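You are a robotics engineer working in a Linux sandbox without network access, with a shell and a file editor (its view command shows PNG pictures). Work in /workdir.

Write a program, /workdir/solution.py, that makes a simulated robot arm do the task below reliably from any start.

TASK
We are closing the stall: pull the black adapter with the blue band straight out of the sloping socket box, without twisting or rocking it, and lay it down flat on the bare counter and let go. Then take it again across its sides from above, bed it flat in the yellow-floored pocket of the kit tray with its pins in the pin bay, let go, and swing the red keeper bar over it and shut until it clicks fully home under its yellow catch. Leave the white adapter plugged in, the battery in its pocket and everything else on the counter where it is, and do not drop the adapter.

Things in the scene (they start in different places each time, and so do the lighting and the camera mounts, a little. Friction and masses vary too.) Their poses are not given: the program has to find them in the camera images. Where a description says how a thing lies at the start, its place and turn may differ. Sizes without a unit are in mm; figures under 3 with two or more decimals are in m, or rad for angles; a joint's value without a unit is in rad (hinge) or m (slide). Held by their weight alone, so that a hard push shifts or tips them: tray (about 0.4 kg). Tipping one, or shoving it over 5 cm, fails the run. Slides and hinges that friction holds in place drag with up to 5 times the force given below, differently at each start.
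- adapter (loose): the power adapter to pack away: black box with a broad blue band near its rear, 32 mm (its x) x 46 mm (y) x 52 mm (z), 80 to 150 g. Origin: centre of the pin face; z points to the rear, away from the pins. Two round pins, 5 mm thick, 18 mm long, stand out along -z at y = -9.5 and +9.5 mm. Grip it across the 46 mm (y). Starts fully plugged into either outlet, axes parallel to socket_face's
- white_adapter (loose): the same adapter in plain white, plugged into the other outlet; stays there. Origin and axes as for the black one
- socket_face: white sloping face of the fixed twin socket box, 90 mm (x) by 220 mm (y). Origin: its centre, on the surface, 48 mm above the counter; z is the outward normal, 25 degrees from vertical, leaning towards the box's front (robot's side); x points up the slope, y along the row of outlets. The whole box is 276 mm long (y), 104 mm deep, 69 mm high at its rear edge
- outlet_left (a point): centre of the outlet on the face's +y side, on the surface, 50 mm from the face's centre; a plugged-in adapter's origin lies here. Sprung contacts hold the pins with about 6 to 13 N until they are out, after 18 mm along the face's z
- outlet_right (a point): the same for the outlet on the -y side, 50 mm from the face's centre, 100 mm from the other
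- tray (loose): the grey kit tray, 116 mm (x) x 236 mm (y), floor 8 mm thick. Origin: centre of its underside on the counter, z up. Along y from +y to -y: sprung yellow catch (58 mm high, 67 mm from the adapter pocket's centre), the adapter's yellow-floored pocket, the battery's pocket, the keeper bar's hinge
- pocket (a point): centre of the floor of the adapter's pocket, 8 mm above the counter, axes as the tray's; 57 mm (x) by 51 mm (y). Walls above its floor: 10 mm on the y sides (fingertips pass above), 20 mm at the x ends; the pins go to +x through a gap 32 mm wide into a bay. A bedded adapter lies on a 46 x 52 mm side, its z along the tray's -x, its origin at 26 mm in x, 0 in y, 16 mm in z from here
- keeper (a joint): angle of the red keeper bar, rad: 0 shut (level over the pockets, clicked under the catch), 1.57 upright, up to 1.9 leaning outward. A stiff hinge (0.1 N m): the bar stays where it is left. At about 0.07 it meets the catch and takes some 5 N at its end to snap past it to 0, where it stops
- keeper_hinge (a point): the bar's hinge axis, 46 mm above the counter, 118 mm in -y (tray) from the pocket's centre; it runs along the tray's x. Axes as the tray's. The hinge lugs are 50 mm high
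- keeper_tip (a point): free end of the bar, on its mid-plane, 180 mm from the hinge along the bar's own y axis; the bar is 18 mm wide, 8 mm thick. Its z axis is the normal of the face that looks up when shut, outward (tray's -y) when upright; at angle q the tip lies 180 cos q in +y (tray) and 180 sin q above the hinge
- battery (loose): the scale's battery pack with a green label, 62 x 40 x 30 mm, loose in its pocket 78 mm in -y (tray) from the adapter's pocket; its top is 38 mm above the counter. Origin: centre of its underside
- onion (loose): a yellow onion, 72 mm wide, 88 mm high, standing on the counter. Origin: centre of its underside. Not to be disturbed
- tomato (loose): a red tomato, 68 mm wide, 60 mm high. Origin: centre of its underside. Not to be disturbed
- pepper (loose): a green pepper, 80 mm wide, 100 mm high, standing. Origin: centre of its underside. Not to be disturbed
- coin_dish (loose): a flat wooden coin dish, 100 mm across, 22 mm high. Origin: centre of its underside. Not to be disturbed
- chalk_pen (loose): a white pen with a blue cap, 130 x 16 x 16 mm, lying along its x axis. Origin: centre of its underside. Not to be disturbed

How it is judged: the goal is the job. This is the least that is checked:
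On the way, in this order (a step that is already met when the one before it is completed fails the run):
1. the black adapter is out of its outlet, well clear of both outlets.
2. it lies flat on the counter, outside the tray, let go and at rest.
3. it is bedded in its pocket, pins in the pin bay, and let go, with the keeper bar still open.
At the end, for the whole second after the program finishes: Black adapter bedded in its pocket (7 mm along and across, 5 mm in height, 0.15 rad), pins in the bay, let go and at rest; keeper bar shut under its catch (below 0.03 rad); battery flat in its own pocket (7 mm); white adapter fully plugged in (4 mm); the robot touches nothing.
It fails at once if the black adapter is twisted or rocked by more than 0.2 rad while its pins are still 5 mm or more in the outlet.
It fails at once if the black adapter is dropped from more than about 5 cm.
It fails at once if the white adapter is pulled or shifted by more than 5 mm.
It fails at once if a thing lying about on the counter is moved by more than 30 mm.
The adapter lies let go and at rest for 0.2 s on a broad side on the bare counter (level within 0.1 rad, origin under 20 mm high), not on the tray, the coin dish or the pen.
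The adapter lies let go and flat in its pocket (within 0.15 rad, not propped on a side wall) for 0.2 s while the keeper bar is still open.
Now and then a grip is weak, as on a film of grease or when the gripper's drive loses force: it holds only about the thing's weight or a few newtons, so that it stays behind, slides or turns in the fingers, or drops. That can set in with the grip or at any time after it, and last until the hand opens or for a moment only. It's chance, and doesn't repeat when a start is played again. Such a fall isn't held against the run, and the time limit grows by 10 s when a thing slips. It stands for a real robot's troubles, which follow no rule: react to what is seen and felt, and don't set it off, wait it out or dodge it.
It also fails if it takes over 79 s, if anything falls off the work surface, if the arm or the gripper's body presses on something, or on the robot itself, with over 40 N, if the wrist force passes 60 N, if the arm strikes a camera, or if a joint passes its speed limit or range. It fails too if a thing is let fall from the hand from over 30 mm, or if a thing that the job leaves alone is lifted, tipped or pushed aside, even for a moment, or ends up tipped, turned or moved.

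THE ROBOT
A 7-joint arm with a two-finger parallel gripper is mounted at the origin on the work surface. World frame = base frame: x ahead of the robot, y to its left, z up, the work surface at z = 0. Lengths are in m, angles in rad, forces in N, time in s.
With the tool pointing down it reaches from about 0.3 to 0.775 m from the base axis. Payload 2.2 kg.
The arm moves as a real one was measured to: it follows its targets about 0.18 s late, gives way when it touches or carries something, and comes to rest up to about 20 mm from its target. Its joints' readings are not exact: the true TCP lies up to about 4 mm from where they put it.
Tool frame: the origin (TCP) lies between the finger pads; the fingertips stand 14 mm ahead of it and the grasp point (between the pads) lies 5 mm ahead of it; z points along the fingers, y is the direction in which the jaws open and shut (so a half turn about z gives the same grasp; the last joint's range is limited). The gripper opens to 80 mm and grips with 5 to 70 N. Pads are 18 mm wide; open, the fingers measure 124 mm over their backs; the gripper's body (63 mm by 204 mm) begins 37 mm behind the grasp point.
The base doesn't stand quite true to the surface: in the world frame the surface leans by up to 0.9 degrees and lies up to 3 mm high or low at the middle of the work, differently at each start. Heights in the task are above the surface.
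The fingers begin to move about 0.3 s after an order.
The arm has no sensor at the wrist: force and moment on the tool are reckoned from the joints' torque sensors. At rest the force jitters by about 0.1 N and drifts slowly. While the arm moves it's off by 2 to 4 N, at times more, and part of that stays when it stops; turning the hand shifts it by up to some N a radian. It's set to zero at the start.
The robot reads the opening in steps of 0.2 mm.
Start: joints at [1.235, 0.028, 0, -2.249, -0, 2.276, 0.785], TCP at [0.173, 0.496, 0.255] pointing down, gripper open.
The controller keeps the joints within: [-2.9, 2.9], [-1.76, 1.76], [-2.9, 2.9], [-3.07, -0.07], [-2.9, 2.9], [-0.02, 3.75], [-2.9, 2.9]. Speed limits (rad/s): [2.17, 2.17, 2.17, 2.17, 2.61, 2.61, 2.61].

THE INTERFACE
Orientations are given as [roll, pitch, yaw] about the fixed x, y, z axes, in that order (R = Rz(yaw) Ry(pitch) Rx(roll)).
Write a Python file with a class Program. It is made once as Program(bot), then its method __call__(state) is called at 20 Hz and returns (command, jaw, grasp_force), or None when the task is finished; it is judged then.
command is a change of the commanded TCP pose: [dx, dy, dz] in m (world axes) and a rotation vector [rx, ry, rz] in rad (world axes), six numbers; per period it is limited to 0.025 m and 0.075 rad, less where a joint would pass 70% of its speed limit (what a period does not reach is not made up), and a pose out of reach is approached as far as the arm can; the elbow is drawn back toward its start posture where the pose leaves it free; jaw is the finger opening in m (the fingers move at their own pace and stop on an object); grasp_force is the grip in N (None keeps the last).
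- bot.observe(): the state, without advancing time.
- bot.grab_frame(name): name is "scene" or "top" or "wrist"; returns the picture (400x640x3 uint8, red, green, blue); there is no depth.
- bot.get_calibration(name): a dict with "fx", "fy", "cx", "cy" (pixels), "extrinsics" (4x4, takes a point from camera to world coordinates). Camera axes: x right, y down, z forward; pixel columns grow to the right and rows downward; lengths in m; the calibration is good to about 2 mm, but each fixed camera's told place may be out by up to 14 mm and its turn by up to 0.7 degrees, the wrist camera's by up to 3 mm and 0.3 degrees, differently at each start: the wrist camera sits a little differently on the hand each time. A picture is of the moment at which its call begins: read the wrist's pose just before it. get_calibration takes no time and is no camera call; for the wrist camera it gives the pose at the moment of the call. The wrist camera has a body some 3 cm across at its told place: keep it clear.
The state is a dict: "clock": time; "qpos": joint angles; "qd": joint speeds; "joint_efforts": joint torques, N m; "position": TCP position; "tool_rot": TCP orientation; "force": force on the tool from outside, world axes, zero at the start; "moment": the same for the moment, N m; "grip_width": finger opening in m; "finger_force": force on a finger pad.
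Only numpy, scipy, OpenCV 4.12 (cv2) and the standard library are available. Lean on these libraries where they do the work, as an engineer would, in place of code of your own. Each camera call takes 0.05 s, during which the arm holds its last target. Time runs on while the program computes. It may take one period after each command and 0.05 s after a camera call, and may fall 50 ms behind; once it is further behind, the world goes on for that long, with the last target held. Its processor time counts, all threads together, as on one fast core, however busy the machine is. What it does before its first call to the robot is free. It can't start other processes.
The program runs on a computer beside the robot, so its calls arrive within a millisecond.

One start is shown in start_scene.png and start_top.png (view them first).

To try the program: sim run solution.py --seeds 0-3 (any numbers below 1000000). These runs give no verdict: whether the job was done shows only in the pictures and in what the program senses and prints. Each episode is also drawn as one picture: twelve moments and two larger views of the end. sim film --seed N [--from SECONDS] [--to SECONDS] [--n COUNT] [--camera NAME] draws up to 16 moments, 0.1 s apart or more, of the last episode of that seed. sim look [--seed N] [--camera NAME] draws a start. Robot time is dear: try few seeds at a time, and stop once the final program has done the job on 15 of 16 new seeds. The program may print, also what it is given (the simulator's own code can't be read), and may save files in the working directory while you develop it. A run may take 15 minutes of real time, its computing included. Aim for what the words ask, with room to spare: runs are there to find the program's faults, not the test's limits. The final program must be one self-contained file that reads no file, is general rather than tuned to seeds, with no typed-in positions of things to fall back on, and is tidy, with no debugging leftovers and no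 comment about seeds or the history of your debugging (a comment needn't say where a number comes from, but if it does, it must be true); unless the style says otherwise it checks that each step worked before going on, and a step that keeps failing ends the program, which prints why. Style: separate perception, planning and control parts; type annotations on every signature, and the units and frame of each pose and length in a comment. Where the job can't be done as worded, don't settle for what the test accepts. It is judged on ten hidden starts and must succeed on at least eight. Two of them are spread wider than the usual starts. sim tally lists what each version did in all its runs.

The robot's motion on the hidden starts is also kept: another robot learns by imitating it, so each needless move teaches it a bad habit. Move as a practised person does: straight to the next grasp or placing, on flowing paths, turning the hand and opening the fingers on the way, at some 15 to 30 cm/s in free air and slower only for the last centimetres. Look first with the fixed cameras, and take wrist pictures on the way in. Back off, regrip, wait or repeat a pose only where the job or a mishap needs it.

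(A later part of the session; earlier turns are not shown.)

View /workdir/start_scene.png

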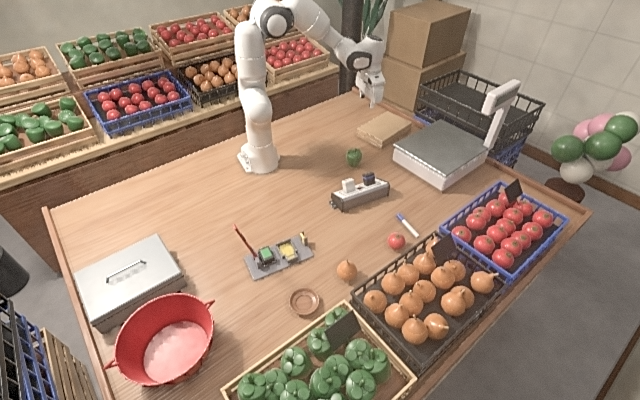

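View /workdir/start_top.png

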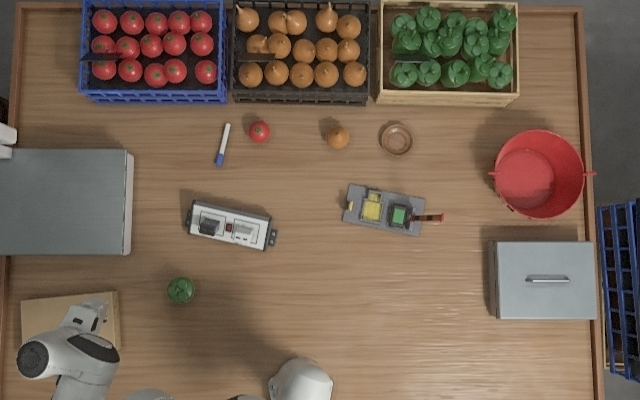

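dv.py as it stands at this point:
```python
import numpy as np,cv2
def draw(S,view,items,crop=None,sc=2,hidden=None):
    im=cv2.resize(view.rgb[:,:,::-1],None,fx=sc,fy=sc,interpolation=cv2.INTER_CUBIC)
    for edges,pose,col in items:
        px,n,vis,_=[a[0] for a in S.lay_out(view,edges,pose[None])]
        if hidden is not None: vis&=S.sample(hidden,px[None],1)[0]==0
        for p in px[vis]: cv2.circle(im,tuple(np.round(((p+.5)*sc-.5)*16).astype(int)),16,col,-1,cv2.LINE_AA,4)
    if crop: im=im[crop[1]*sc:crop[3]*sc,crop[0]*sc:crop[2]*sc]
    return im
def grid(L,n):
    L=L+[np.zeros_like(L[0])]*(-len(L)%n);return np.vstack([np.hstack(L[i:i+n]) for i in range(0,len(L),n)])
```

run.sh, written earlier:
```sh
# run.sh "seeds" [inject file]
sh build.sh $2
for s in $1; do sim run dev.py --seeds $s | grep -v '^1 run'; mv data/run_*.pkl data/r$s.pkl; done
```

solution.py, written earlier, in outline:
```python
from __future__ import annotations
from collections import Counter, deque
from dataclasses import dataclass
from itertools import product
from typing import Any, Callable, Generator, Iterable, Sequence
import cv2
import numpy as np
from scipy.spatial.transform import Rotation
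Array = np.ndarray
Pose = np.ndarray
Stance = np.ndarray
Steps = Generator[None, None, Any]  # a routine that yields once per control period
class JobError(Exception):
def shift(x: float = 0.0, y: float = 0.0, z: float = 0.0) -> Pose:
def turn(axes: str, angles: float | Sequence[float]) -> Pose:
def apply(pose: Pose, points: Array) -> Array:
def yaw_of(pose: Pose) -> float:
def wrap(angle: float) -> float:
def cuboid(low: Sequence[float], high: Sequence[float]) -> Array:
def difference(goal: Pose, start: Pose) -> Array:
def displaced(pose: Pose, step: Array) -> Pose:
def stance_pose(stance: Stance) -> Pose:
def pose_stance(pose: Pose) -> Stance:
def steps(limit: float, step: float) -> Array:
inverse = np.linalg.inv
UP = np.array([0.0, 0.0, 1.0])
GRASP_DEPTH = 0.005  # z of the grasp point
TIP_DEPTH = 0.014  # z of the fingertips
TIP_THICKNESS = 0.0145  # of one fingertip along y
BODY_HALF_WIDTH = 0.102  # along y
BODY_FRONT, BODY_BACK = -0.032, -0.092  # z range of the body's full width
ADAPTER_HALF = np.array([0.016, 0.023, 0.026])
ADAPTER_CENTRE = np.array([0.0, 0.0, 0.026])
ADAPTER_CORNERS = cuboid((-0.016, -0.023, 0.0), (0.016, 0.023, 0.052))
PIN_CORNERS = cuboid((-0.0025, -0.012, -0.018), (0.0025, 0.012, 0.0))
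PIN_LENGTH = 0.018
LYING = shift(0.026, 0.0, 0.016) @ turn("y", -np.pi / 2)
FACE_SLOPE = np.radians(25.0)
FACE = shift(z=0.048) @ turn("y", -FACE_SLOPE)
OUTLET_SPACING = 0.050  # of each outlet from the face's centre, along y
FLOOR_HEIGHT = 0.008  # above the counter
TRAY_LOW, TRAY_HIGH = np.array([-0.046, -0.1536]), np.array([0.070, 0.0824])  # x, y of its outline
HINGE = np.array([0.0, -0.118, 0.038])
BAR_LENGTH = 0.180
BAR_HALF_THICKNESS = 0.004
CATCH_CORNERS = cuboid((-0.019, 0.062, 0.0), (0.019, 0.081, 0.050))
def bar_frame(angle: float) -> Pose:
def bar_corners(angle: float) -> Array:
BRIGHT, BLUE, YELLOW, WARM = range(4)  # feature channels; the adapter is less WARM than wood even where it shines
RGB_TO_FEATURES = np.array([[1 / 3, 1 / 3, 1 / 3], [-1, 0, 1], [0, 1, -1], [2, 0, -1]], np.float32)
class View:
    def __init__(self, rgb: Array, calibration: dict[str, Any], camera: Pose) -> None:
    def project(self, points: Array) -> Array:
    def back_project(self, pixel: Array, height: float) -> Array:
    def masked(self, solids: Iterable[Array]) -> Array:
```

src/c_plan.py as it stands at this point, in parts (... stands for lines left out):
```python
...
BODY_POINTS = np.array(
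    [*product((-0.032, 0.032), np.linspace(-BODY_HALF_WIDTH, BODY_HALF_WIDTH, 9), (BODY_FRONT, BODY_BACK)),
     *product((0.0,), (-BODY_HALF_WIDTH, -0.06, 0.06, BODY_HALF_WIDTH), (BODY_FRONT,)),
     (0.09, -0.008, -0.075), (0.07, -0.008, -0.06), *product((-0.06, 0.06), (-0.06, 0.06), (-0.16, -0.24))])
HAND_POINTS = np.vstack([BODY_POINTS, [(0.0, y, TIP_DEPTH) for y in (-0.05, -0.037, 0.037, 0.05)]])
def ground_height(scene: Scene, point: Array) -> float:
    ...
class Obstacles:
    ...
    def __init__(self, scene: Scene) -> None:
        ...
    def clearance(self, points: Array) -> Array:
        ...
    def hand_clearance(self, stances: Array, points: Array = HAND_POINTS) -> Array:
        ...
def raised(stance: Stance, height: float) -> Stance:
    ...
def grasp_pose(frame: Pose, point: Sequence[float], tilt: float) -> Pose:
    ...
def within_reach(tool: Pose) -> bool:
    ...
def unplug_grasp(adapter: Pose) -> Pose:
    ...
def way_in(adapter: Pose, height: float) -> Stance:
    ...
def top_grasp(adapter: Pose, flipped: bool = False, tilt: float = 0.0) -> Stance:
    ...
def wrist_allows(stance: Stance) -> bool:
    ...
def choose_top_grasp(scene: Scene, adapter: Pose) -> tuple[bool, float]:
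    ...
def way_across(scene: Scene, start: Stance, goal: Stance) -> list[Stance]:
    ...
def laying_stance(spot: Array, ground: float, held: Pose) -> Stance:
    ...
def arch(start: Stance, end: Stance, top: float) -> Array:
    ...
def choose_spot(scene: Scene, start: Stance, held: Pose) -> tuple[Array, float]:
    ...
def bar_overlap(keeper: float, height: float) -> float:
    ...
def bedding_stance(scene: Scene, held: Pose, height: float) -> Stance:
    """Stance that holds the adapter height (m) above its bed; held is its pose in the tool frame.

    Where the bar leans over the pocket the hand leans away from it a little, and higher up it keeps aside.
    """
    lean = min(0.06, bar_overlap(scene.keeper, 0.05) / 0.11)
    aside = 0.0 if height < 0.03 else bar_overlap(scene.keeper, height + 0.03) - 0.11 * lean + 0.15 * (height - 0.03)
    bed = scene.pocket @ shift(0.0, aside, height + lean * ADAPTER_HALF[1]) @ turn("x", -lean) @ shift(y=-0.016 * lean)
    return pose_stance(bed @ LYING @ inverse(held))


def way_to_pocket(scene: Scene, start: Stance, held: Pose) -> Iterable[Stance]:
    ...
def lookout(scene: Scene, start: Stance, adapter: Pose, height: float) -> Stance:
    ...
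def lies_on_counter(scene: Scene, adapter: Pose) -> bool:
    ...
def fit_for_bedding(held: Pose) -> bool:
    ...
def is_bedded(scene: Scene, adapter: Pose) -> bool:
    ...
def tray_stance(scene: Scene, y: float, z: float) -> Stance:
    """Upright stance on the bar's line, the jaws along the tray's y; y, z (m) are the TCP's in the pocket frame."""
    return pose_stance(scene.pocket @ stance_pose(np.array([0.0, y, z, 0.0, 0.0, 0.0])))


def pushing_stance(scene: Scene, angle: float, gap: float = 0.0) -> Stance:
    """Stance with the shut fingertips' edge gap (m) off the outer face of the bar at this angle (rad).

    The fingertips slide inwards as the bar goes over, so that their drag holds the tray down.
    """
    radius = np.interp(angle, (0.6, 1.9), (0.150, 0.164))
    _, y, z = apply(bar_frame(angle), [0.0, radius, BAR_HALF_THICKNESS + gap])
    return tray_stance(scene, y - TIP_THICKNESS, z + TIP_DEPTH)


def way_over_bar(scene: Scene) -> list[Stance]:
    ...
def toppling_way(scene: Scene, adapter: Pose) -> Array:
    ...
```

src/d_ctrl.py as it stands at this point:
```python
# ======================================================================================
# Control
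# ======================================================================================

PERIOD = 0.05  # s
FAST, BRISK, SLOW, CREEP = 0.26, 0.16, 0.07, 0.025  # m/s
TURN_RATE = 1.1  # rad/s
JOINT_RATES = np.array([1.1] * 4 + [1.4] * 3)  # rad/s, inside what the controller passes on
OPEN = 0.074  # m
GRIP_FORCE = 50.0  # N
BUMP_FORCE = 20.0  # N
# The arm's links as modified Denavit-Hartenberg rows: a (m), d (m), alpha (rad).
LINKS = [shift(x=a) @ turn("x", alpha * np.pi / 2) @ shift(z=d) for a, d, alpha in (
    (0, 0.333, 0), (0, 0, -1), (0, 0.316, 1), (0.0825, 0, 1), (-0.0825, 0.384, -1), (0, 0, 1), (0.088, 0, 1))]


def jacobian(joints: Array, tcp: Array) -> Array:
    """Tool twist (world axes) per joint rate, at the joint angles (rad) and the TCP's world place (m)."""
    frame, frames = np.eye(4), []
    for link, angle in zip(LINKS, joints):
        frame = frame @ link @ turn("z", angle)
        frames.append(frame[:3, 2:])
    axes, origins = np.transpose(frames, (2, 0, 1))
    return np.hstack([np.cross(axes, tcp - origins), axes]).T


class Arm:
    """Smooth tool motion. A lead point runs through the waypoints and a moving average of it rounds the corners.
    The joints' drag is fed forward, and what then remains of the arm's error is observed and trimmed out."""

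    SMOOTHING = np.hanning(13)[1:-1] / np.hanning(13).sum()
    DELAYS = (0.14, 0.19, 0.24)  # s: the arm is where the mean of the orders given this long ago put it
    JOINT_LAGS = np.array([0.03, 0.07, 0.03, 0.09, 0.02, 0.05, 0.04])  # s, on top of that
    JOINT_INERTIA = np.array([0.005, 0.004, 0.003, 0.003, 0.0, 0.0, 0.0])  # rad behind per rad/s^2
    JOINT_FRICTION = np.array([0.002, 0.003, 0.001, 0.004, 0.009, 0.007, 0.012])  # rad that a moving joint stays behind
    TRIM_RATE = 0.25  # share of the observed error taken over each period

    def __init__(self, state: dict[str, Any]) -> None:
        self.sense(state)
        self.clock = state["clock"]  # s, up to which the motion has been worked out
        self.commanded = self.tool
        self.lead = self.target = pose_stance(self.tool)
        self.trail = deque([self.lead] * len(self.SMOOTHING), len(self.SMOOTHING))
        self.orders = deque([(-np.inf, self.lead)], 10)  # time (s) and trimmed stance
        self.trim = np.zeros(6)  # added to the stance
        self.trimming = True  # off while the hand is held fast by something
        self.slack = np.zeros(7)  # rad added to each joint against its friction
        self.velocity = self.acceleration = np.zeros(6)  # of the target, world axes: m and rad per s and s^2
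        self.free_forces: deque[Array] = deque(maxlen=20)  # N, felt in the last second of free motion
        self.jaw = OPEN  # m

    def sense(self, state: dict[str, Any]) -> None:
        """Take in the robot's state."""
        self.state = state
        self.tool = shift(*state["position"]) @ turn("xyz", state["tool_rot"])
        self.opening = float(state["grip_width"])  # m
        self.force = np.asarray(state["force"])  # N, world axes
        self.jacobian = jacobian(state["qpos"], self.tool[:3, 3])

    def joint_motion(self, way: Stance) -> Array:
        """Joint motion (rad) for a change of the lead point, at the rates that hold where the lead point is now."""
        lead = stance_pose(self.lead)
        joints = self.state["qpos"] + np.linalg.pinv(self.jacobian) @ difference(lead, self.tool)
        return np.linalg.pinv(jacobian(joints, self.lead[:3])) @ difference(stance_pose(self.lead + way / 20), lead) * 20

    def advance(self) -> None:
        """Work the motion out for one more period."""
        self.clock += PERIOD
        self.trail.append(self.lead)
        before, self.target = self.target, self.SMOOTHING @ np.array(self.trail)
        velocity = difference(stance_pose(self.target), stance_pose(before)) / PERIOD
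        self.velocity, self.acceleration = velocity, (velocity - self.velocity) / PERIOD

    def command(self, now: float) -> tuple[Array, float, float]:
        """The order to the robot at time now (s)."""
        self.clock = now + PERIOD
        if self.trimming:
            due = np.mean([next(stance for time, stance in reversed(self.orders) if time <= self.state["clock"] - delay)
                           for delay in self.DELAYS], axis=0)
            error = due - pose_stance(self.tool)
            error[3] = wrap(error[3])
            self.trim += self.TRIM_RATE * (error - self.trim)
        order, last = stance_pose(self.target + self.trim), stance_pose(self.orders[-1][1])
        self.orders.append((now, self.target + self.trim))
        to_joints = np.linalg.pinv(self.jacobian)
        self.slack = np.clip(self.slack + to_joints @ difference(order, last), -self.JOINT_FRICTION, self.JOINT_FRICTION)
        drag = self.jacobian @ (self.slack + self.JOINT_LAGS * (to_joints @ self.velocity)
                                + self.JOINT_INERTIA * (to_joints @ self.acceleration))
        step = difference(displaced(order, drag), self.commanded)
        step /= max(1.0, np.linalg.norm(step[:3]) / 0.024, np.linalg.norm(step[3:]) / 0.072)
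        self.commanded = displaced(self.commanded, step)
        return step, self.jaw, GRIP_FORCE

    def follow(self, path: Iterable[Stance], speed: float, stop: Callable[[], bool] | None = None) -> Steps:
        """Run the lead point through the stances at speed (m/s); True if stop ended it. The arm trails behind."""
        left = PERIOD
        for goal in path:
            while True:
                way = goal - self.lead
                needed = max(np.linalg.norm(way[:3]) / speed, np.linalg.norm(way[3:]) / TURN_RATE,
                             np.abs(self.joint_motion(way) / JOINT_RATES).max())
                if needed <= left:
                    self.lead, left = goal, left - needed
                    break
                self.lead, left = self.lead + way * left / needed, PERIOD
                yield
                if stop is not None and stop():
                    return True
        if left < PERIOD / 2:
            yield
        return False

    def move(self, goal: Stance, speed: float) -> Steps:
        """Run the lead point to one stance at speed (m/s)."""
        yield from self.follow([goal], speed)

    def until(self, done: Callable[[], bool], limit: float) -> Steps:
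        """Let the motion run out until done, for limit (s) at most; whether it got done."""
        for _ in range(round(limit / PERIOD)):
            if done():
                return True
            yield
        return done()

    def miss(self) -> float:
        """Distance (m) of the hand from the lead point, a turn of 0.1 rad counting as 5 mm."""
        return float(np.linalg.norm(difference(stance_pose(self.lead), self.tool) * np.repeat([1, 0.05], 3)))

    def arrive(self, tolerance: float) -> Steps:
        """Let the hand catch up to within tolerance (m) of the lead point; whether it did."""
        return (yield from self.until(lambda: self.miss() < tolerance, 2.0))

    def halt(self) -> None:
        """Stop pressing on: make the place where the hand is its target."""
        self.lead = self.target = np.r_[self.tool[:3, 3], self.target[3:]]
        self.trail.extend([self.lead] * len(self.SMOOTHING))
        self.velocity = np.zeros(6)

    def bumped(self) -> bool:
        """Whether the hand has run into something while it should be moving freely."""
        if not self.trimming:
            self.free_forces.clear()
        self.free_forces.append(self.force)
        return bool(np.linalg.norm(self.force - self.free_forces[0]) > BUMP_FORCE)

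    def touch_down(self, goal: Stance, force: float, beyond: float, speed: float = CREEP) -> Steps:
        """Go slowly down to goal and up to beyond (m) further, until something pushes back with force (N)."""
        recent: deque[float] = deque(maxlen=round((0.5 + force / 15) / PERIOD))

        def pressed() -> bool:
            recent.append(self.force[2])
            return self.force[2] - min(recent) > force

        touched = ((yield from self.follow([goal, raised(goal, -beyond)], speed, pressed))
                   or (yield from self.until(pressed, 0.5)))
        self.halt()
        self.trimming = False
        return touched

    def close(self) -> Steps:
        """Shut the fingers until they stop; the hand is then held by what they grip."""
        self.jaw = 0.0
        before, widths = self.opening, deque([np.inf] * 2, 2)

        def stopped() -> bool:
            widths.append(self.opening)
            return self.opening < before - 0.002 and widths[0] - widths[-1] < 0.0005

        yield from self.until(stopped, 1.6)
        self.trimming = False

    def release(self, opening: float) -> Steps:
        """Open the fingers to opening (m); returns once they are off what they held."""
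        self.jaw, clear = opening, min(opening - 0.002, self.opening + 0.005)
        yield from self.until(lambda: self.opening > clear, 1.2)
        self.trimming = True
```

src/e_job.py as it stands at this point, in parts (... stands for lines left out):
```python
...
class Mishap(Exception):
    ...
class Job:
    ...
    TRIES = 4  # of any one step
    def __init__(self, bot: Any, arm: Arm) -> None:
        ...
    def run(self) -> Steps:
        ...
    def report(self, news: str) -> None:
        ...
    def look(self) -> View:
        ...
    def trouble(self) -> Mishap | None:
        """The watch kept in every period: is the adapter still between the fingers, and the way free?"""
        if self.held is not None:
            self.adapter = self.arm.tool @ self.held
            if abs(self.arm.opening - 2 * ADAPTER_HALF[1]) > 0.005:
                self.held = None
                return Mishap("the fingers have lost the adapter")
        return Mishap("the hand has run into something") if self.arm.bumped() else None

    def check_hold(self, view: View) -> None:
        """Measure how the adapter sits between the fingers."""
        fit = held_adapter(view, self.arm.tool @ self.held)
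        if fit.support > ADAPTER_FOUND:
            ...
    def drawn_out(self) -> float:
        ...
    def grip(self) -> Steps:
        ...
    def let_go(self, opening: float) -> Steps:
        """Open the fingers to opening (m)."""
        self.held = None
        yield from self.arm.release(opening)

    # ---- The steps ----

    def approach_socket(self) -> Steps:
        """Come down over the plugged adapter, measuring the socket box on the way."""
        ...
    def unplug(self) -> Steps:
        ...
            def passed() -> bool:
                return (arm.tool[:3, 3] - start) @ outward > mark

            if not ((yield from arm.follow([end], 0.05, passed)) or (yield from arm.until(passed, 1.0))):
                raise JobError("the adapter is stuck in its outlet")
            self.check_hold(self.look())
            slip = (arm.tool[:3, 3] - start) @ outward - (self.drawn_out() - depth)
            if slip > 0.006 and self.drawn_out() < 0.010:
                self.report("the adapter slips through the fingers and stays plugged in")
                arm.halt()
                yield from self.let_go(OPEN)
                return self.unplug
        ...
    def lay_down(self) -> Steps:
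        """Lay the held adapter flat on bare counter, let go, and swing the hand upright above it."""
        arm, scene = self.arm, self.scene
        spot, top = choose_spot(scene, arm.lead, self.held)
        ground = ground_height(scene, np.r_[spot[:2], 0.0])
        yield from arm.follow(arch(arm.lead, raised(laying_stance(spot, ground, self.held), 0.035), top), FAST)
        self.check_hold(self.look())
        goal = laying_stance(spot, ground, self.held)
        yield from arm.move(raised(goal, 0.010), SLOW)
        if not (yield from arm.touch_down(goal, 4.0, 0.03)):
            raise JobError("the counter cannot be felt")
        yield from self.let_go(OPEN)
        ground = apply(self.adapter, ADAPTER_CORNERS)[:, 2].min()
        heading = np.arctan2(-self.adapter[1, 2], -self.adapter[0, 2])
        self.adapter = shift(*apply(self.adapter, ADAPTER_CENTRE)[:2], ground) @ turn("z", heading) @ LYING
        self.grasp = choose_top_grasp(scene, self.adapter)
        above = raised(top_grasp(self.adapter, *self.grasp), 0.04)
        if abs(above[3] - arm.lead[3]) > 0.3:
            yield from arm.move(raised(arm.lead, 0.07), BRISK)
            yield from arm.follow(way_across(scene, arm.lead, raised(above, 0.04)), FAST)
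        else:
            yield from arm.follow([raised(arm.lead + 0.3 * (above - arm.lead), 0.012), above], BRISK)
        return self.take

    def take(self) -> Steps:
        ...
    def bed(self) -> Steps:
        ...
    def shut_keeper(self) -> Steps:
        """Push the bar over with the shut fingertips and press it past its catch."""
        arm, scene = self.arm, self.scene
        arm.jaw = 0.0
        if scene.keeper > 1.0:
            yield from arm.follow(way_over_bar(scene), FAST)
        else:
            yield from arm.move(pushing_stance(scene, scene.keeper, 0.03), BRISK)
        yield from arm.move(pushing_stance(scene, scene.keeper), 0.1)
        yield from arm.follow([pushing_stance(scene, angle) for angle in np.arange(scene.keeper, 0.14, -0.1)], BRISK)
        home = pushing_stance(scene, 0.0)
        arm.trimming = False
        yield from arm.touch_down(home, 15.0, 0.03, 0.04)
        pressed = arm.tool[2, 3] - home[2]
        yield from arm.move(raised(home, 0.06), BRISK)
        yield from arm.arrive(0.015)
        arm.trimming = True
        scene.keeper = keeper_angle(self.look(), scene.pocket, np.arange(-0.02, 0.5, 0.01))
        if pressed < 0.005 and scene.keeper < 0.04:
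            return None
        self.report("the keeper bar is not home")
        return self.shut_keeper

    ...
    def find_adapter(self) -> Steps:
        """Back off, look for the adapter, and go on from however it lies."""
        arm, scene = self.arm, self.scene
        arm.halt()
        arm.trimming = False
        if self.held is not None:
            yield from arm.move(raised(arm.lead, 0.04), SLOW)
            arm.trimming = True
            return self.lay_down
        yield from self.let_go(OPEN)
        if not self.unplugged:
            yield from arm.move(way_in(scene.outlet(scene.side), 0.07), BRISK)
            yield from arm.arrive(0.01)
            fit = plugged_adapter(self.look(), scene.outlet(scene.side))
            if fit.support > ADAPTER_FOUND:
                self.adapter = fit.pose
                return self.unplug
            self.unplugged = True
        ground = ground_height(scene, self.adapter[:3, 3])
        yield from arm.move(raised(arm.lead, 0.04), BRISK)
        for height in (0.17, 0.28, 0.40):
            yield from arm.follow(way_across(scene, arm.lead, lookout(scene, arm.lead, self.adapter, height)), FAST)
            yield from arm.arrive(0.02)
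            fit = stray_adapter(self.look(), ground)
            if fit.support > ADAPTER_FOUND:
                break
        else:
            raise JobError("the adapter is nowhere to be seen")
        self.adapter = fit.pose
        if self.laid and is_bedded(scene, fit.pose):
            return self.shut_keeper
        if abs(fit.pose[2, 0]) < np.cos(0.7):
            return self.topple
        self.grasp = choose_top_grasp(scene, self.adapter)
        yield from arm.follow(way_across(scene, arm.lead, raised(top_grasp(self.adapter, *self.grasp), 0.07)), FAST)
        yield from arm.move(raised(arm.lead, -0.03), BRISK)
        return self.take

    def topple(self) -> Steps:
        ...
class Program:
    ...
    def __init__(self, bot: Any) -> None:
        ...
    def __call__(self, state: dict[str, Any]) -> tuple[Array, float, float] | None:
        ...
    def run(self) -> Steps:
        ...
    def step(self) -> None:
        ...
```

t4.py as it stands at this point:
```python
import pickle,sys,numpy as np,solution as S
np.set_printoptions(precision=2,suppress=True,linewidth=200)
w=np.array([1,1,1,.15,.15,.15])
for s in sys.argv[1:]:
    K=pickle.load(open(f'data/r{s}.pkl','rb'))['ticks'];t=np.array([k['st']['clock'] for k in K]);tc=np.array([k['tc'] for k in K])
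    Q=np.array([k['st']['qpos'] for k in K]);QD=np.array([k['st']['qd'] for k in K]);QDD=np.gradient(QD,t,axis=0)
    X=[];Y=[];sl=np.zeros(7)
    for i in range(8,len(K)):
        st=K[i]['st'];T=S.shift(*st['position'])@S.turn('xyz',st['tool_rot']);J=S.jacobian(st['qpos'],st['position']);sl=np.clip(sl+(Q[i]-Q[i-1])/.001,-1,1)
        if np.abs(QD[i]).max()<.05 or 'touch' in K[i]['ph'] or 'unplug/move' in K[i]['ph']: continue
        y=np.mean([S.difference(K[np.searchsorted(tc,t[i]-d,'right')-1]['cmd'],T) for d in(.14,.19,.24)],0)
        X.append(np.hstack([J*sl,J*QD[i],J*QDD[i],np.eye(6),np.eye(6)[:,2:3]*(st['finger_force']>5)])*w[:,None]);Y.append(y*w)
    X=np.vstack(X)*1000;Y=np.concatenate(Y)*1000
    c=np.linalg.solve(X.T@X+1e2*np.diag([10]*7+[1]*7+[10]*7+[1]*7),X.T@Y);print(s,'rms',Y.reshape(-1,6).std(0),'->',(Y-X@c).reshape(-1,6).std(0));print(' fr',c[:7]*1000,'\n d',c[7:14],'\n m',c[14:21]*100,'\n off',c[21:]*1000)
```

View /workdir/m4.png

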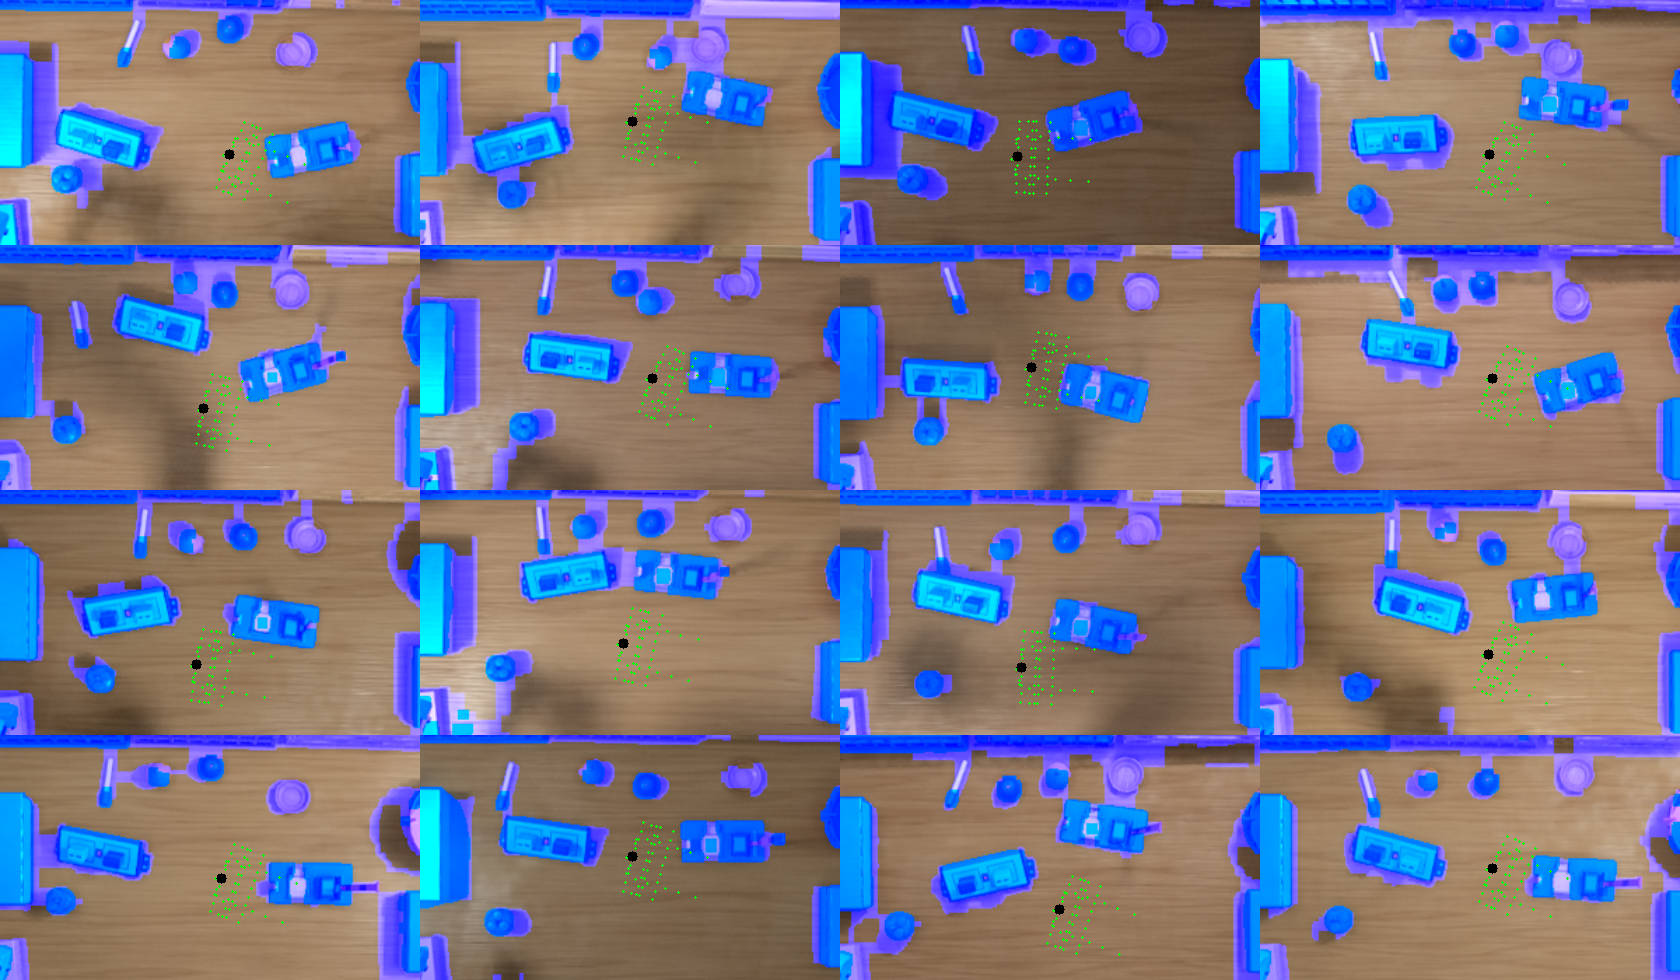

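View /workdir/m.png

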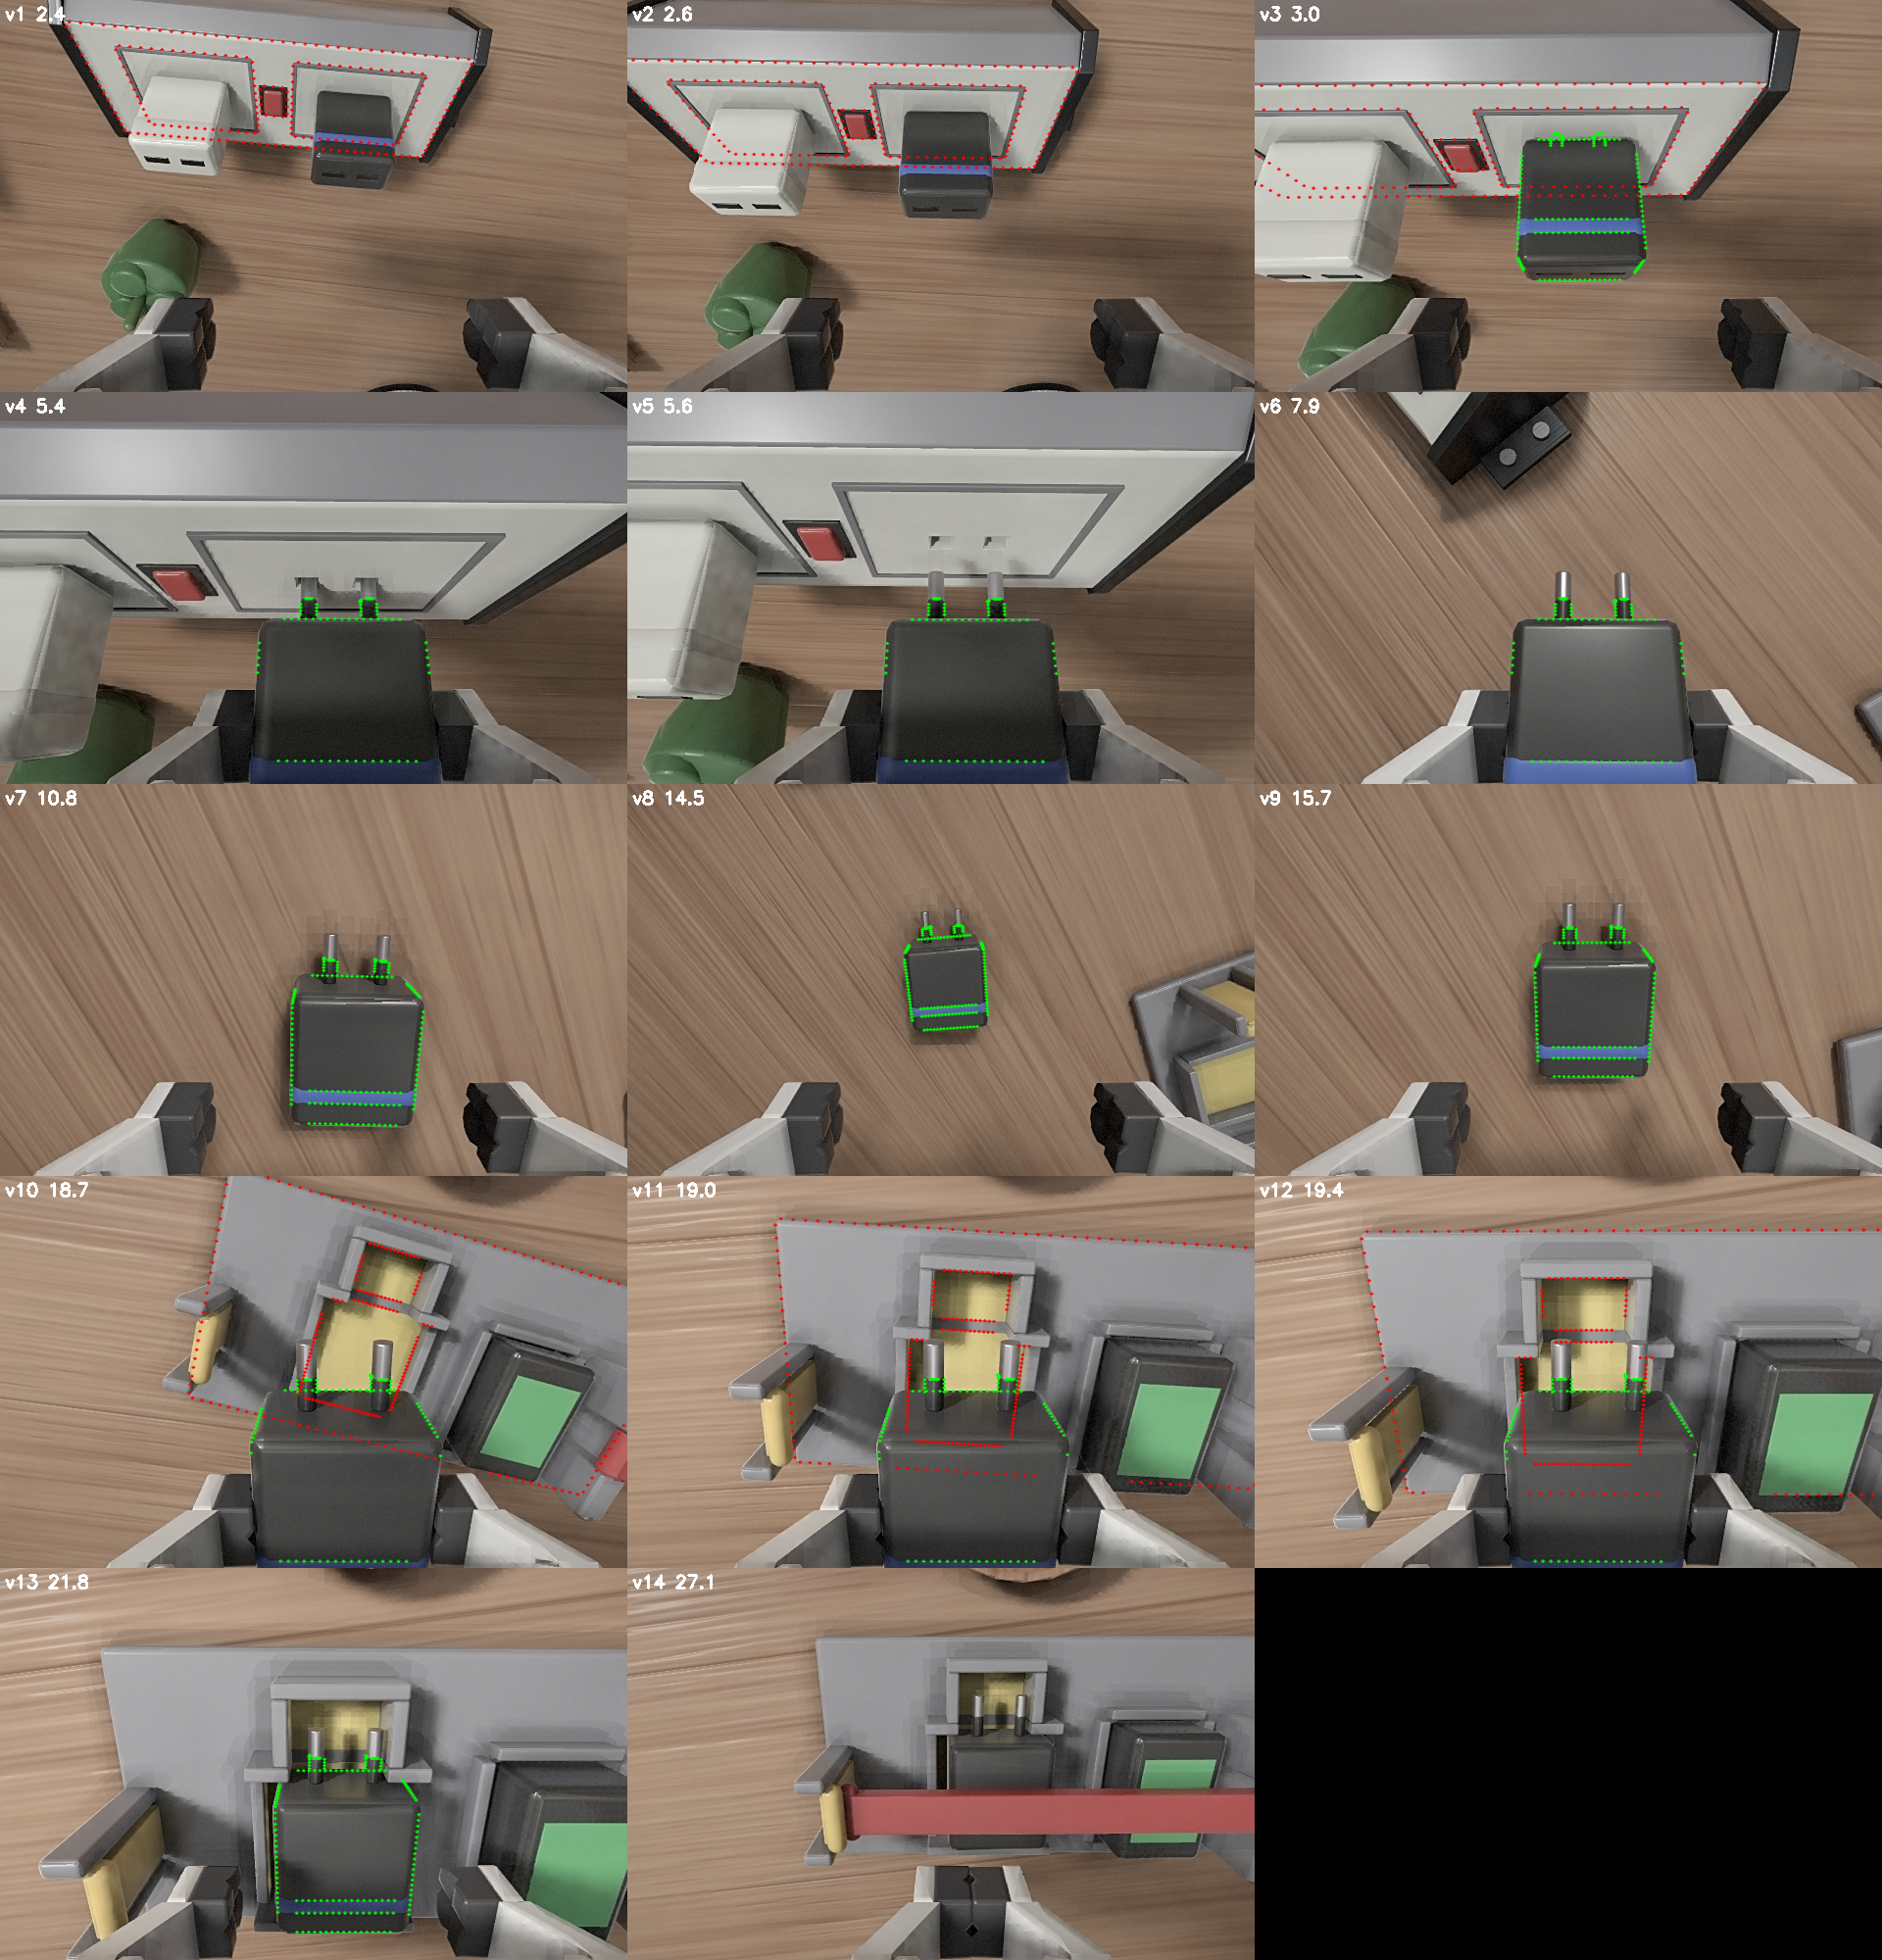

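```bash
cd /workdir; python3 - <<'E'
p=open('src/c_plan.py').read()
p=p.replace("+ 0.15 * (height - 0.03)","+ 0.3 * (height - 0.03)").replace("np.interp(angle, (0.6, 1.9), (0.150, 0.164))","np.interp(angle, (0.0, 0.7, 1.9), (0.160, 0.152, 0.164))")
p=p.replace("The fingertips slide inwards as the bar goes over, so that their drag holds the tray down.","The fingertips slide inwards while the bar is steep, so that their drag holds the tray down.")
open('src/c_plan.py','w').write(p)
p=open('src/d_ctrl.py').read()
p=p.replace('''        self.lead = self.target = np.r_[self.tool[:3, 3], self.target[3:]]
        self.trail.extend([self.lead] * len(self.SMOOTHING))
        self.velocity = np.zeros(6)
''','''        self.target = np.r_[self.tool[:3, 3], self.target[3:]]
        self.brake()

    def brake(self) -> None:
        """Drop the rest of the path: the hand runs out to its present target."""
        self.lead = self.target
        self.trail.extend([self.lead] * len(self.SMOOTHING))
        self.velocity = np.zeros(6)
''')
open('src/d_ctrl.py','w').write(p)
p=open('src/e_job.py').read()
p=p.replace('''                self.held = None
                return Mishap("the fingers have lost the adapter")
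        return Mishap("the hand has run into something") if self.arm.bumped() else None
''','''                self.held = None
                self.arm.brake()
                return Mishap("the fingers have lost the adapter")
        if self.arm.bumped():
            self.arm.halt()
            return Mishap("the hand has run into something")
        return None
''').replace('''        arm.halt()
        arm.trimming = False
        if self.held is not None:''','''        arm.trimming = False
        if self.held is not None:''').replace('''        yield from self.let_go(OPEN)
        if not self.unplugged:''','''        if arm.opening > ADAPTER_HALF[0] and arm.state["finger_force"] > 1:
            yield from self.let_go(OPEN)
        arm.jaw, arm.trimming = OPEN, True
        if not self.unplugged:''')
open('src/e_job.py','w').write(p)
E
cat > sm.py <<'E'
import pickle,sys,numpy as np,cv2,solution as S
from solution import *
from dv import *
np.set_printoptions(precision=1,suppress=True,linewidth=220)
ims=[]
for s in sys.argv[1:]:
    L=pickle.load(open(f'data/r{s}.pkl','rb'));sc=Scene(**L['scene']);v=L['views'][-1];V=View(v['rgb'],v['cal'],v['camera']);V.hidden=v['hidden']
    P=sc.pocket;f=refine(V,TRAY_EDGES[:140],slide_search(V,TRAY_EDGES,P,.02,V.hidden),(.01,.01,.001,.002,.002,.05),8,V.masked([apply(P,CATCH_CORNERS),apply(P,bar_corners(0)),apply(P@LYING,ADAPTER_CORNERS)]))
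    A=[x for x in L['fits'] if x[1]=='A'][-1][2];loc=inverse(P)@A
    sup={}
    for e in L['ev']:
        w=e.split()
        if 'sup' in w: sup.setdefault(w[2][:10],[]).append(w[w.index('sup')+1][1:])
    K=L['ticks'];F=np.array([k['st']['force'] for k in K]);ph={}
    for i,k in enumerate(K):
        if i>4 and not any('touch' in j['ph'] or 'let_go' in j['ph'] for j in K[i-4:i+1]): ph.setdefault(k['ph'].split('/')[0][:6],[]).append(np.linalg.norm(F[i]-F[i-4]))
    q=[e.split()[-1][:5] for e in L['ev'] if 'keeper_angle' in e]
    print(s,'T %.1f'%K[-1]['st']['clock'],'q',q,'tray moved',(inverse(P)@f.pose)[:2,3]*1000,'%.1fdeg'%np.degrees(yaw_of(inverse(P)@f.pose)),'bed',(apply(loc,ADAPTER_CENTRE)-[0,0,.016])*1000,'%.1fdeg'%np.degrees(yaw_of(loc)),'dF',{k:round(float(max(x)),1) for k,x in ph.items() if k})
    print('    ',' | '.join(k+' '+' '.join(x) for k,x in sup.items()))
    ims.append(np.hstack([v['rgb'][40:360,120:600,::-1],cv2.resize(L['end']['top'][90:290,130:490,::-1],(576,320))]));cv2.putText(ims[-1],s,(5,20),0,.7,(255,255,255),2)
cv2.imwrite('m.png',grid(ims,2))
E
sh run.sh "0 4 6 9"; python3 sm.py 0 4 6 9
```

View /workdir/m.png

```text
seed 0: ran (31.77 s, 0.23 s of it while the program computed)
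  peaks (forces smoothed over 0.04 s; joint_speed as a share of its limit): {'wrist_N': 20.39, 'joint_speed': 0.67}
  printed:
    15.6 s: the hand has run into something
    Done: the adapter is packed and the keeper bar is shut.
seed 0 drawn, picture: /workdir/pics/film_24_0.png
seed 4: ran (27.81 s, 0.56 s of it while the program computed)
  peaks (forces smoothed over 0.04 s; joint_speed as a share of its limit): {'wrist_N': 14.59, 'joint_speed': 0.65}
  printed:
    6.1 s: the adapter slips through the fingers and stays plugged in
    19.5 s: the hand has run into something
    21.9 s: the hand has run into something
    23.9 s: the hand has run into something
    25.8 s: the hand has run into something
    Stopped: the step 'lay_down' keeps failing.
seed 4 drawn, picture: /workdir/pics/film_25_4.png
seed 6: ran (23.43 s, 0.23 s of it while the program computed)
  peaks (forces smoothed over 0.04 s; joint_speed as a share of its limit): {'wrist_N': 23.25, 'joint_speed': 0.66}
  printed:
    Done: the adapter is packed and the keeper bar is shut.
seed 6 drawn, picture: /workdir/pics/film_26_6.png
seed 9: ran (24.17 s, 0.22 s of it while the program computed)
  peaks (forces smoothed over 0.04 s; joint_speed as a share of its limit): {'wrist_N': 25.98, 'joint_speed': 0.67}
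  printed:
    Done: the adapter is packed and the keeper bar is shut.
seed 9 drawn, picture: /workdir/pics/film_27_9.png
0 T 30.3 q ['1.484', '0.009'] tray moved [ 0.2 -1.4] -0.6deg bed [ 0.5 -1.7 -0.1] 0.5deg dF {'approa': 4.0, 'unplug': 6.5, 'lay_do': 5.0, 'take': 5.3, 'bed': 6.5, 'find_a': 23.2, 'shut_k': 25.7}
     update_soc .91 .96 .96 | plugged_ad .83 | held_adapt .94 .88 .95 .79 .76 .89 .85 .71 .75 .79 | resting_ad .80 .77 .82 | update_tra .89 .80 .79 .58 .85 .80
4 T 26.4 q ['1.829'] tray moved [-1.  -2.8] -0.0deg bed [-138.6   67.8   37. ] -40.2deg dF {'approa': 4.0, 'unplug': 6.1, 'lay_do': 5.6, 'take': 3.1, 'bed': 5.2, 'find_a': 48.6}
     update_soc .94 .95 .94 .90 | plugged_ad .91 .90 | held_adapt .59 .70 .94 .90 .97 .79 .76 .78 .77 .72 .74 | resting_ad .82 | update_tra .69 .62 .60
6 T 21.9 q ['1.424', '0.009'] tray moved [ 0.3 -1.3] -0.5deg bed [0.4 1.1 0.6] -1.0deg dF {'approa': 5.2, 'unplug': 5.8, 'lay_do': 6.6, 'take': 2.5, 'bed': 4.8, 'shut_k': 29.4}
     update_soc .95 .93 .96 | plugged_ad .81 | held_adapt .81 .87 .96 .77 .80 .79 | resting_ad .86 .81 | update_tra .72 .63 .69
9 T 22.7 q ['1.739', '-0.02'] tray moved [ 8.9 21.4] 0.8deg bed [ 2.3 -1.4  1.5] 0.2deg dF {'approa': 4.0, 'unplug': 4.7, 'lay_do': 3.7, 'take': 2.8, 'bed': 4.9, 'shut_k': 43.3}
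     update_soc .99 .94 .95 | plugged_ad .85 | held_adapt .91 .95 .94 .74 .72 .74 | resting_ad .79 .90 | update_tra .63 .66 .64
```

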